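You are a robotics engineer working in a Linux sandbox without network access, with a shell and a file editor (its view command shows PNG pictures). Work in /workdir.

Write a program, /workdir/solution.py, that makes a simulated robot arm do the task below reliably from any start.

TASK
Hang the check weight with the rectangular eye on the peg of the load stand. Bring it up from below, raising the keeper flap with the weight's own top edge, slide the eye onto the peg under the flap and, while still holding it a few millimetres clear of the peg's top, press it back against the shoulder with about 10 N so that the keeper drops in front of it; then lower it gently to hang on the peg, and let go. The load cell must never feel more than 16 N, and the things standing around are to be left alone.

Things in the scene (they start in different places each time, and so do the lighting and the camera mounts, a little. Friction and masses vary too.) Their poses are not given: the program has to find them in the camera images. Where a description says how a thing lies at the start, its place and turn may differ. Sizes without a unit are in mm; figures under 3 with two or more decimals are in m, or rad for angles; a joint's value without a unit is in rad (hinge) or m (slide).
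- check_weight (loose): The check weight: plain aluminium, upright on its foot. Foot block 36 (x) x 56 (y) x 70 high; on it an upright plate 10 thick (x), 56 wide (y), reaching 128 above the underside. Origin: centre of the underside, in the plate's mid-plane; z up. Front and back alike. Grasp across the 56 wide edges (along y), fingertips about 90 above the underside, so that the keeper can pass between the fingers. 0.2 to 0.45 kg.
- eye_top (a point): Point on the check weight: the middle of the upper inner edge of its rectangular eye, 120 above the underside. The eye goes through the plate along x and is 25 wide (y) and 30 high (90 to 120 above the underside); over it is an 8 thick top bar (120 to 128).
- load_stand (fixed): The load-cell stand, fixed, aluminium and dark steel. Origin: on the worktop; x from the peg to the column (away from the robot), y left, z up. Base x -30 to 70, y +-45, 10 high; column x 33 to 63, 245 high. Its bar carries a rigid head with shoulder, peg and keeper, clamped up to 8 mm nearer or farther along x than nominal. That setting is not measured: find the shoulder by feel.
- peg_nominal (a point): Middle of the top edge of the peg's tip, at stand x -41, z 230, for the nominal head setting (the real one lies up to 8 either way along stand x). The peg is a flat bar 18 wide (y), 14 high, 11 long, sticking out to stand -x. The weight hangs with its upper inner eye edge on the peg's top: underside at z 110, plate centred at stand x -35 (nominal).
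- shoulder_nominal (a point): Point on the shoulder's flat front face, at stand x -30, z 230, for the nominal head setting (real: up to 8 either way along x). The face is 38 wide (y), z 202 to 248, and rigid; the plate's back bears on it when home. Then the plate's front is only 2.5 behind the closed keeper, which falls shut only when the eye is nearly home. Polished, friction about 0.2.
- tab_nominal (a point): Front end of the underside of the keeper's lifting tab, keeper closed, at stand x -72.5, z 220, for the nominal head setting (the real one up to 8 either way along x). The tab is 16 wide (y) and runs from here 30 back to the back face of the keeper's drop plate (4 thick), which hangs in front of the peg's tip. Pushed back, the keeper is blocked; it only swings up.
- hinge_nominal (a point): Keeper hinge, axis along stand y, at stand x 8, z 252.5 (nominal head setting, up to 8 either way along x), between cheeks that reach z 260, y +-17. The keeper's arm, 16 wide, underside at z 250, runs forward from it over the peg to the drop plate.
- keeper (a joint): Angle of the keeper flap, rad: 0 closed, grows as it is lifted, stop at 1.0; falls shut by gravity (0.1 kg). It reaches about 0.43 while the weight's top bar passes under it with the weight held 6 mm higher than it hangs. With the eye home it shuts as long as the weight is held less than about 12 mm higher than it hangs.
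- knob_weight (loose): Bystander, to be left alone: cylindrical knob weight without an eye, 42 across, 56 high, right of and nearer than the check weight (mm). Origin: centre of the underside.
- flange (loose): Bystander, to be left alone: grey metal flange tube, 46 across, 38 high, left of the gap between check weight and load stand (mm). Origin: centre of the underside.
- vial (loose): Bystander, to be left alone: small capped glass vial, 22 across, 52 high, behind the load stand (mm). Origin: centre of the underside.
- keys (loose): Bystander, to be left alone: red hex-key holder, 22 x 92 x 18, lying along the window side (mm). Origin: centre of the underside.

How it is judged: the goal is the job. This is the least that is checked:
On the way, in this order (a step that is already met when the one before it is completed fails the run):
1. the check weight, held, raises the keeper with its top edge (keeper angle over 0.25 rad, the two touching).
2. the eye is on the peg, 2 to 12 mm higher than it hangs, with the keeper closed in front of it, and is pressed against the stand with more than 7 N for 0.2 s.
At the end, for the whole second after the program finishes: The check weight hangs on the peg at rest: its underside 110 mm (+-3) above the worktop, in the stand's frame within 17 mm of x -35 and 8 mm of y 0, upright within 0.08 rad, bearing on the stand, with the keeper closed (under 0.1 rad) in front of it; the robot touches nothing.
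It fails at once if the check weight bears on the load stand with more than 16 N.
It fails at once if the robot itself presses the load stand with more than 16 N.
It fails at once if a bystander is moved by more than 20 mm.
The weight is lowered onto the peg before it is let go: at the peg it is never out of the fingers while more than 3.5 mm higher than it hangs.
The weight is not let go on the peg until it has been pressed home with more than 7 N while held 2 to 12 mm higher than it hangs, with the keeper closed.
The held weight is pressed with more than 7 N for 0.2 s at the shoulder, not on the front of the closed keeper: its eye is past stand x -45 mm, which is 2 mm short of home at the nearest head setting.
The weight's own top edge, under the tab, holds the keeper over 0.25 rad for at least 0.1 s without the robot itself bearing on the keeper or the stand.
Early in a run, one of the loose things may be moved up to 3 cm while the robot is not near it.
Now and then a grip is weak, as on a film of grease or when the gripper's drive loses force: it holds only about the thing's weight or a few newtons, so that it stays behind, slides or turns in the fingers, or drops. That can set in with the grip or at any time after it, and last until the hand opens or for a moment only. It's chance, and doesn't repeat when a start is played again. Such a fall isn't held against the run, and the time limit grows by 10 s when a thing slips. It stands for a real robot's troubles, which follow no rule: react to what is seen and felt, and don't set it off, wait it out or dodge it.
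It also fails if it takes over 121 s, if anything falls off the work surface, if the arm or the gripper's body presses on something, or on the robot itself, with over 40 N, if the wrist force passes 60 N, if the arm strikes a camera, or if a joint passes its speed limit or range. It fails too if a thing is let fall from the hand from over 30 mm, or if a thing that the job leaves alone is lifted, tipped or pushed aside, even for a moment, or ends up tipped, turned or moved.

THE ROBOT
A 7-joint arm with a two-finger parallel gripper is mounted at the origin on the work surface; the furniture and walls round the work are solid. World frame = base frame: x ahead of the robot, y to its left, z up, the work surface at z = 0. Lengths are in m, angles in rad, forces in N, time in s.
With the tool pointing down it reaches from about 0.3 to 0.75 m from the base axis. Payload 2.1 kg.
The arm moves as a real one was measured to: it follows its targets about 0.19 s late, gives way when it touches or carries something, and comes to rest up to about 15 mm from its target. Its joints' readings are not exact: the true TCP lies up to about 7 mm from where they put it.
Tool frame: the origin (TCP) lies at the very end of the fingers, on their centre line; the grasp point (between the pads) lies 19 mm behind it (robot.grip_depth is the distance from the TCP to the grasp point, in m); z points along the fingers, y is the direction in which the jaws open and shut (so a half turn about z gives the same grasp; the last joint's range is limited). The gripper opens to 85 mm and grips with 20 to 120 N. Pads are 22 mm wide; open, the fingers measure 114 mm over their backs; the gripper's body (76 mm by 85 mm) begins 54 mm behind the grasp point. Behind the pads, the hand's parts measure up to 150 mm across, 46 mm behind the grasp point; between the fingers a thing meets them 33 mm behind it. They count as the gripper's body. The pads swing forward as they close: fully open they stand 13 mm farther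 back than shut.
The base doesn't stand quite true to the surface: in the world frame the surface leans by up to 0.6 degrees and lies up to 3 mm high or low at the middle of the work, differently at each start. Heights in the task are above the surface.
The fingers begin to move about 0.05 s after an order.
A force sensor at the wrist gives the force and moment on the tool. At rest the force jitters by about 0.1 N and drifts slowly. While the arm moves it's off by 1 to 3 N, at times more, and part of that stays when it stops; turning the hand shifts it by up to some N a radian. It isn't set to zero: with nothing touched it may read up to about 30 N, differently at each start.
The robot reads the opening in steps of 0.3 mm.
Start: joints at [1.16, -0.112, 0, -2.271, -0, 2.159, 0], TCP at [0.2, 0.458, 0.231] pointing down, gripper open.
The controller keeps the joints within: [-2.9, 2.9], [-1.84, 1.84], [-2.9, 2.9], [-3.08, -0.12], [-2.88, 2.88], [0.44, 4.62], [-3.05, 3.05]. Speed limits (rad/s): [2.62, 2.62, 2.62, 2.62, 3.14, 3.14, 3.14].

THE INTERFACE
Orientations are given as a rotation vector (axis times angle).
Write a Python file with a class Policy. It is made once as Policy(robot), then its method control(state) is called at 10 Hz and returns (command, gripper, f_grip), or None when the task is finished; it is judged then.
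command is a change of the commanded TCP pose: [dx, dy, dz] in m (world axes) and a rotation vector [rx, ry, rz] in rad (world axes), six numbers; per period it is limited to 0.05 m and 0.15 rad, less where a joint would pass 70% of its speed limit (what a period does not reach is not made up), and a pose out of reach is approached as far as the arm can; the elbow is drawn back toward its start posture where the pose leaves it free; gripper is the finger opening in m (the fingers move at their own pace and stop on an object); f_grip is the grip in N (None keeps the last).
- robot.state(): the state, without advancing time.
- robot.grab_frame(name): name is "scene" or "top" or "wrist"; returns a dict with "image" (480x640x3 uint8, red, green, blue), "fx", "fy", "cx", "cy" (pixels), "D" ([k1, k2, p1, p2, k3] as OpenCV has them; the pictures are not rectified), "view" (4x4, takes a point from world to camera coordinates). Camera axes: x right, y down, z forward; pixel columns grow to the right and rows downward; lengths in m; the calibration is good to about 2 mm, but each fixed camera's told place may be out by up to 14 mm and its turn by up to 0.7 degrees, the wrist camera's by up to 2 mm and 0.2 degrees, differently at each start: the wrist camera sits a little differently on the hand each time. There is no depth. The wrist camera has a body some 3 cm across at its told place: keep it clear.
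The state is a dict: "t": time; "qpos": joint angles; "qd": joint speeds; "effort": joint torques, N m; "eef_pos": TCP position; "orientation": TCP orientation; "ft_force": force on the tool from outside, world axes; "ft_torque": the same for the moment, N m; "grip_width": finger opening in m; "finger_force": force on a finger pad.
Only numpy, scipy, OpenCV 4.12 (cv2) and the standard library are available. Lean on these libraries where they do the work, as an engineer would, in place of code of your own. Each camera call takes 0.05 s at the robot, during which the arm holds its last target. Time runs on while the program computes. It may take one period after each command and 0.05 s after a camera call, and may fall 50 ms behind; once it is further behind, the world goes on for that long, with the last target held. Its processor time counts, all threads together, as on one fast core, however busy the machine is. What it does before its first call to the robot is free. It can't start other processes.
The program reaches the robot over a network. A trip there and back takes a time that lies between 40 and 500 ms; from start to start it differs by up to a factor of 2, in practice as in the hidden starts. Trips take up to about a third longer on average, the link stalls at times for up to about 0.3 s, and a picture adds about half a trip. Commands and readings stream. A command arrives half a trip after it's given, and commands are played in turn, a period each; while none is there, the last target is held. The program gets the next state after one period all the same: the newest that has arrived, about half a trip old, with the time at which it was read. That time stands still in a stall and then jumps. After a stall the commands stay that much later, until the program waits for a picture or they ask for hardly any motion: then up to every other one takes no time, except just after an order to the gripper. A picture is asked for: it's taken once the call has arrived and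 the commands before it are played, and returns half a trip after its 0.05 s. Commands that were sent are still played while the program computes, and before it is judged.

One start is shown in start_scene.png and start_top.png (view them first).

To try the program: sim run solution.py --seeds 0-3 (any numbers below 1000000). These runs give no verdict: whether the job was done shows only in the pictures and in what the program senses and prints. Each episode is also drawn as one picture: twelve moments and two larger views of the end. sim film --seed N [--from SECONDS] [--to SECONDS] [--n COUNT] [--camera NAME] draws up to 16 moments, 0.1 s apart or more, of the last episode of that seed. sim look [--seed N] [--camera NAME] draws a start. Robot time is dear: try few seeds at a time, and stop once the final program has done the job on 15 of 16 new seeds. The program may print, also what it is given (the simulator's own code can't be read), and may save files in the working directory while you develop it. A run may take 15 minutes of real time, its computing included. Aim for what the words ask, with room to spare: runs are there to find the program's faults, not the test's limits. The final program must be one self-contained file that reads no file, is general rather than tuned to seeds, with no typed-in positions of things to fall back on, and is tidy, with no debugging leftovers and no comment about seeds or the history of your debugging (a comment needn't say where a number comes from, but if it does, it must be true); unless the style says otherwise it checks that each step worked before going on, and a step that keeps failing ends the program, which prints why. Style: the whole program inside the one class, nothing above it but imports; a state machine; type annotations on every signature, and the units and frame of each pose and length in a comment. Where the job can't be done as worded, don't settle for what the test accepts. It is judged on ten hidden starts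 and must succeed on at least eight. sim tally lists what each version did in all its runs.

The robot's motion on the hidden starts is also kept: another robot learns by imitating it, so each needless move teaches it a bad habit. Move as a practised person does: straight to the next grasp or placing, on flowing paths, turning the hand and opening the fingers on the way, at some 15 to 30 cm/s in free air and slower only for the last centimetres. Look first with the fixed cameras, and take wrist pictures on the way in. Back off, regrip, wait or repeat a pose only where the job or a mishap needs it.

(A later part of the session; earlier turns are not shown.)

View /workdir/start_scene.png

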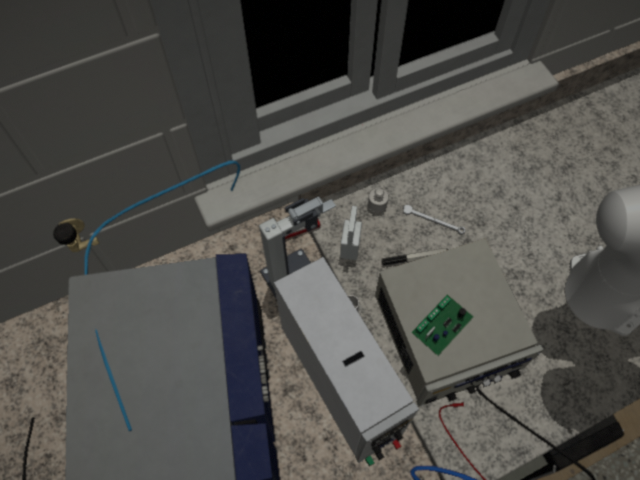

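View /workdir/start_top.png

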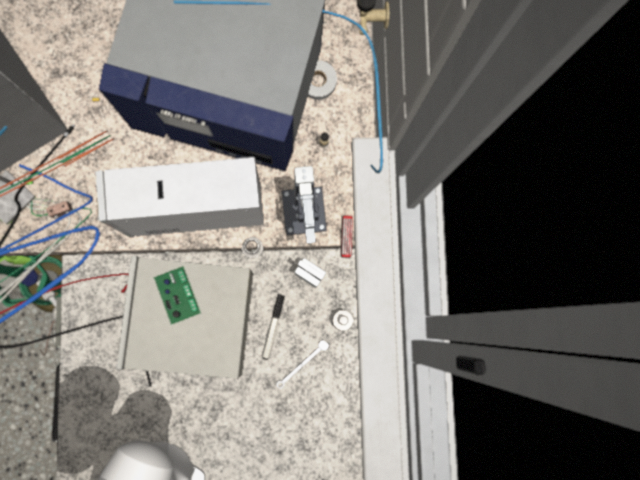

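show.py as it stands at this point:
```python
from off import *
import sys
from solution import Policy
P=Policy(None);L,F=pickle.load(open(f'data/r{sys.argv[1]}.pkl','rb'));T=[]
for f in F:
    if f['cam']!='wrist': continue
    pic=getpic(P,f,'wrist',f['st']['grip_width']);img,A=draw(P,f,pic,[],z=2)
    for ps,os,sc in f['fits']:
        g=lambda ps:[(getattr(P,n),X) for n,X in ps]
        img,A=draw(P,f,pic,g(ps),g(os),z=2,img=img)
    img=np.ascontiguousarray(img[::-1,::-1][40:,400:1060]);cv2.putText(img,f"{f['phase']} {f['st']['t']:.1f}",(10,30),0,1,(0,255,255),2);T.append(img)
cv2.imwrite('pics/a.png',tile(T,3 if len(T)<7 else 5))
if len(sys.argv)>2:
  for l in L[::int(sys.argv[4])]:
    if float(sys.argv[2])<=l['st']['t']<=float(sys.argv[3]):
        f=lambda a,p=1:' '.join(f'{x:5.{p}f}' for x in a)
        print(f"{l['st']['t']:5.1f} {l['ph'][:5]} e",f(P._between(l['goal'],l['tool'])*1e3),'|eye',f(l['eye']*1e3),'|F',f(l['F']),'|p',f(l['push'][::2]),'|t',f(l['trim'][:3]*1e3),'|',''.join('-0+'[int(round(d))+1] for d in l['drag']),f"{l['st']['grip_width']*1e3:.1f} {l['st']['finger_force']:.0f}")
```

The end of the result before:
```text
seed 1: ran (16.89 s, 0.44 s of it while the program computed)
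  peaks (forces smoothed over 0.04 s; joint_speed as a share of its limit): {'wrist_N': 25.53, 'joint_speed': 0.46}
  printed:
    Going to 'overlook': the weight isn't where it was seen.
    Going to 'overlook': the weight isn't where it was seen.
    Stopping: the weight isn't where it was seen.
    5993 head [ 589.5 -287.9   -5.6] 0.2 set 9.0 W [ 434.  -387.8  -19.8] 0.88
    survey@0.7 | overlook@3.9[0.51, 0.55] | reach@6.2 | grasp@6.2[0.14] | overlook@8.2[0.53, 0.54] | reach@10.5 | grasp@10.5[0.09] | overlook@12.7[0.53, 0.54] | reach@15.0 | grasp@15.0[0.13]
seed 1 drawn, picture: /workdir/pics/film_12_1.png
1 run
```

```bash
cd /workdir; python3 show.py 5993 0 8 2
```

View /workdir/pics/a.png

View /workdir/pics/film_12_1.png

```text
  0.0 surve e   0.0   0.0   0.0   0.0   0.0   0.0 |eye -181.8 777.9 -120.6 |F  -0.3  -7.0  -3.1 |p   0.0   0.0 |t   0.0   0.0   0.0 | 0000000 85.3 0
  0.8 overl e  -6.3  10.0  -5.0  -2.0   3.1  23.4 |eye -181.8 777.9 -120.6 |F  -0.3  -6.9  -3.1 |p   0.0   0.0 |t   0.0  -0.0   0.0 | ------+ 85.3 0
  1.0 overl e -21.1  33.5 -15.9  -6.7  10.2  76.6 |eye -181.8 777.9 -120.6 |F  -0.3  -6.9  -3.0 |p   0.0   0.0 |t  -0.0  -0.0  -0.0 | ------+ 85.0 0
  1.2 overl e -43.9  70.5 -31.8 -13.8  21.1 154.7 |eye -181.3 777.3 -120.7 |F  -0.8  -6.6  -3.5 |p   0.0   0.0 |t  -0.0  -0.0   0.0 | ------+ 85.0 0
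  1.4 overl e -64.9 110.9 -47.1 -19.8  31.5 224.9 |eye -174.5 767.8 -117.8 |F  -0.4  -6.2  -3.1 |p   0.0   0.0 |t  -0.2  -0.1   0.1 | ------+ 85.0 0
  1.6 overl e -72.6 135.1 -50.2 -25.7  35.5 254.7 |eye -158.4 738.2 -105.5 |F  -0.8  -5.7  -3.7 |p   0.0   0.0 |t  -0.4  -0.2   0.3 | ------+ 85.0 0
  1.8 overl e -69.7 146.2 -44.1 -28.1  34.7 253.0 |eye -137.0 692.2 -86.8 |F  -1.7  -5.9  -3.0 |p   0.0   0.0 |t  -0.7  -0.4   0.4 | ------0 85.0 0
  2.0 overl e -63.3 151.5 -35.5 -24.9  32.2 239.2 |eye -116.6 639.2 -67.4 |F  -1.0  -5.9  -2.6 |p   0.0   0.0 |t  -0.9  -0.6   0.4 | ------- 85.0 0
  2.2 overl e -56.1 158.8 -30.0 -24.3  29.8 222.8 |eye -99.9 586.5 -52.9 |F  -0.5  -6.4  -3.6 |p   0.0   0.0 |t  -1.1  -0.8   0.3 | ------- 85.0 0
  2.4 overl e -43.8 160.0 -25.1 -21.9  29.0 211.5 |eye -84.1 526.4 -39.9 |F  -1.0  -6.7  -2.6 |p   0.0   0.0 |t  -1.4  -0.9   0.3 | ------- 85.0 0
  2.6 overl e -31.3 164.6 -22.1 -19.1  30.2 216.0 |eye -73.1 469.6 -30.0 |F  -1.6  -6.3  -4.1 |p   0.0   0.0 |t  -1.6  -1.0   0.3 | ------- 85.0 0
  2.8 overl e -18.0 164.1 -19.0 -17.3  29.6 219.4 |eye -66.6 407.8 -20.8 |F  -2.7  -6.8  -2.6 |p   0.0   0.0 |t  -1.8  -1.1   0.3 | ------- 85.0 0
  3.0 overl e  -6.7 167.8 -17.6 -16.7  29.8 236.1 |eye -65.6 351.0 -14.2 |F  -3.6  -7.3  -3.1 |p   0.0   0.0 |t  -2.0  -1.1   0.3 | ------- 85.0 0
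  3.1 overl e   1.5 172.8 -17.7 -16.9  30.6 262.9 |eye -69.9 297.3 -10.5 |F  -2.8  -7.0  -3.0 |p   0.0   0.0 |t  -2.1  -1.1   0.4 | ------- 85.0 0
  3.4 overl e   6.2 152.1 -14.6 -13.7  25.7 251.0 |eye -80.3 232.2  -4.9 |F  -3.6  -7.1  -4.1 |p   0.0   0.0 |t  -2.0  -1.1   0.7 | ---+-0- 85.0 0
  3.6 overl e   3.8 122.6  -9.2  -6.8  15.5 215.0 |eye -94.7 176.4   1.9 |F  -4.3  -6.8  -4.6 |p   0.0   0.0 |t  -1.9  -1.1   0.8 | -+0+++- 85.0 0
  3.8 overl e  -4.1  77.6  -4.6  -3.6  10.2 145.3 |eye -113.9 122.0   7.0 |F  -3.6  -6.7  -3.8 |p   0.0   0.0 |t  -1.6  -1.1   0.9 | -+++++- 85.0 0
  4.5 reach e  -6.7  10.5   7.0   5.4  12.4 -70.1 |eye -147.7  72.6  12.0 |F  -4.2  -6.3  -3.6 |p   0.0   0.0 |t  -0.9  -1.4   1.5 | ++-+++- 85.0 0
  4.7 reach e -15.0  36.9  34.5   9.5   0.5 -226.1 |eye -147.0  73.0  12.4 |F  -4.2  -6.4  -3.6 |p   0.0   0.0 |t  -0.4  -1.5   2.1 | ++-+++- 85.0 0
  4.9 reach e -24.4  65.0  64.1  19.4 -16.1 -388.5 |eye -145.9  72.1  11.1 |F  -4.1  -6.1  -3.0 |p   0.0   0.0 |t  -0.1  -1.7   2.4 | ++-+++- 85.0 0
  5.1 reach e -30.0  83.9  83.7  27.2 -33.4 -477.9 |eye -142.8  62.4  -0.3 |F  -4.4  -5.1  -2.7 |p   0.0   0.0 |t   0.0  -1.9   2.5 | ++-+++- 85.0 0
  5.3 reach e -31.5  87.4  87.4  38.3 -39.7 -490.8 |eye -139.9  40.6 -27.9 |F  -4.1  -7.3  -3.9 |p   0.0   0.0 |t   0.2  -2.0   2.7 | 0+-+++- 85.0 0
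  5.5 reach e -28.0  73.1  86.2  41.7 -34.5 -411.5 |eye -137.8  14.0 -60.0 |F  -3.0  -6.9  -3.4 |p   0.0   0.0 |t   0.3  -2.2   2.9 | -+++++- 85.0 0
  5.7 reach e -20.3  46.0  88.0  34.9 -25.5 -256.2 |eye -135.2 -12.4 -88.7 |F  -1.8  -7.0  -3.6 |p   0.0   0.0 |t   0.4  -2.4   3.0 | -++-++- 85.0 0
  5.9 reach e -13.8  13.7  82.1  18.9 -10.5 -103.6 |eye -136.4 -42.8 -121.1 |F  -2.0  -7.9  -3.5 |p   0.0   0.0 |t   0.6  -2.6   3.1 | -++-++- 85.0 0
  6.1 reach e  -8.7  -0.1  61.4   6.4   1.9 -30.8 |eye -135.6 -56.7 -152.9 |F  -1.3  -8.1  -2.8 |p   0.0   0.0 |t   0.9  -2.6   3.2 | -++-++- 85.0 0
  6.7 overl e  -0.4  -5.0   3.2   7.0  -2.2  18.7 |eye -127.9 -58.9 -198.7 |F  -6.3  -2.6   9.3 |p   0.0   0.0 |t   1.4  -2.3   2.4 | +-0---+ 85.0 6
  6.9 overl e   1.8 -12.9 -25.4   4.6   1.8  82.9 |eye -127.8 -58.8 -198.7 |F  -6.4  -2.6   9.3 |p   0.0   0.0 |t   1.6  -1.9   1.5 | +-----+ 85.0 6
  7.1 overl e   5.5 -26.5 -69.4   0.0   9.7 192.0 |eye -127.8 -58.5 -198.2 |F  -3.1  -7.5   0.6 |p   0.0   0.0 |t   1.6  -1.3   1.2 | +-----+ 85.0 2
  7.3 overl e  13.1 -43.5 -120.0 -10.3  32.0 325.1 |eye -126.2 -56.3 -195.3 |F  -2.0  -7.7  -4.2 |p   0.0   0.0 |t   1.6  -1.0   1.1 | +-----+ 85.0 0
  7.5 overl e  22.8 -59.2 -138.9 -21.3  45.9 441.0 |eye -121.1 -51.0 -171.3 |F  -2.2  -7.9  -4.9 |p   0.0   0.0 |t   1.3  -0.9   1.0 | +-+---+ 85.0 0
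  7.7 overl e  27.2 -65.1 -116.9 -21.6  45.8 482.0 |eye -117.4 -38.5 -121.7 |F  -1.9  -8.1  -3.4 |p   0.0   0.0 |t   1.0  -0.8   1.0 | --+---+ 85.0 0
  7.9 overl e  26.9 -59.9 -79.2 -19.4  36.0 447.8 |eye -115.1 -21.6 -71.3 |F  -3.0  -7.4  -2.7 |p   0.0   0.0 |t   0.8  -0.6   0.9 | --+--++ 85.0 0
```

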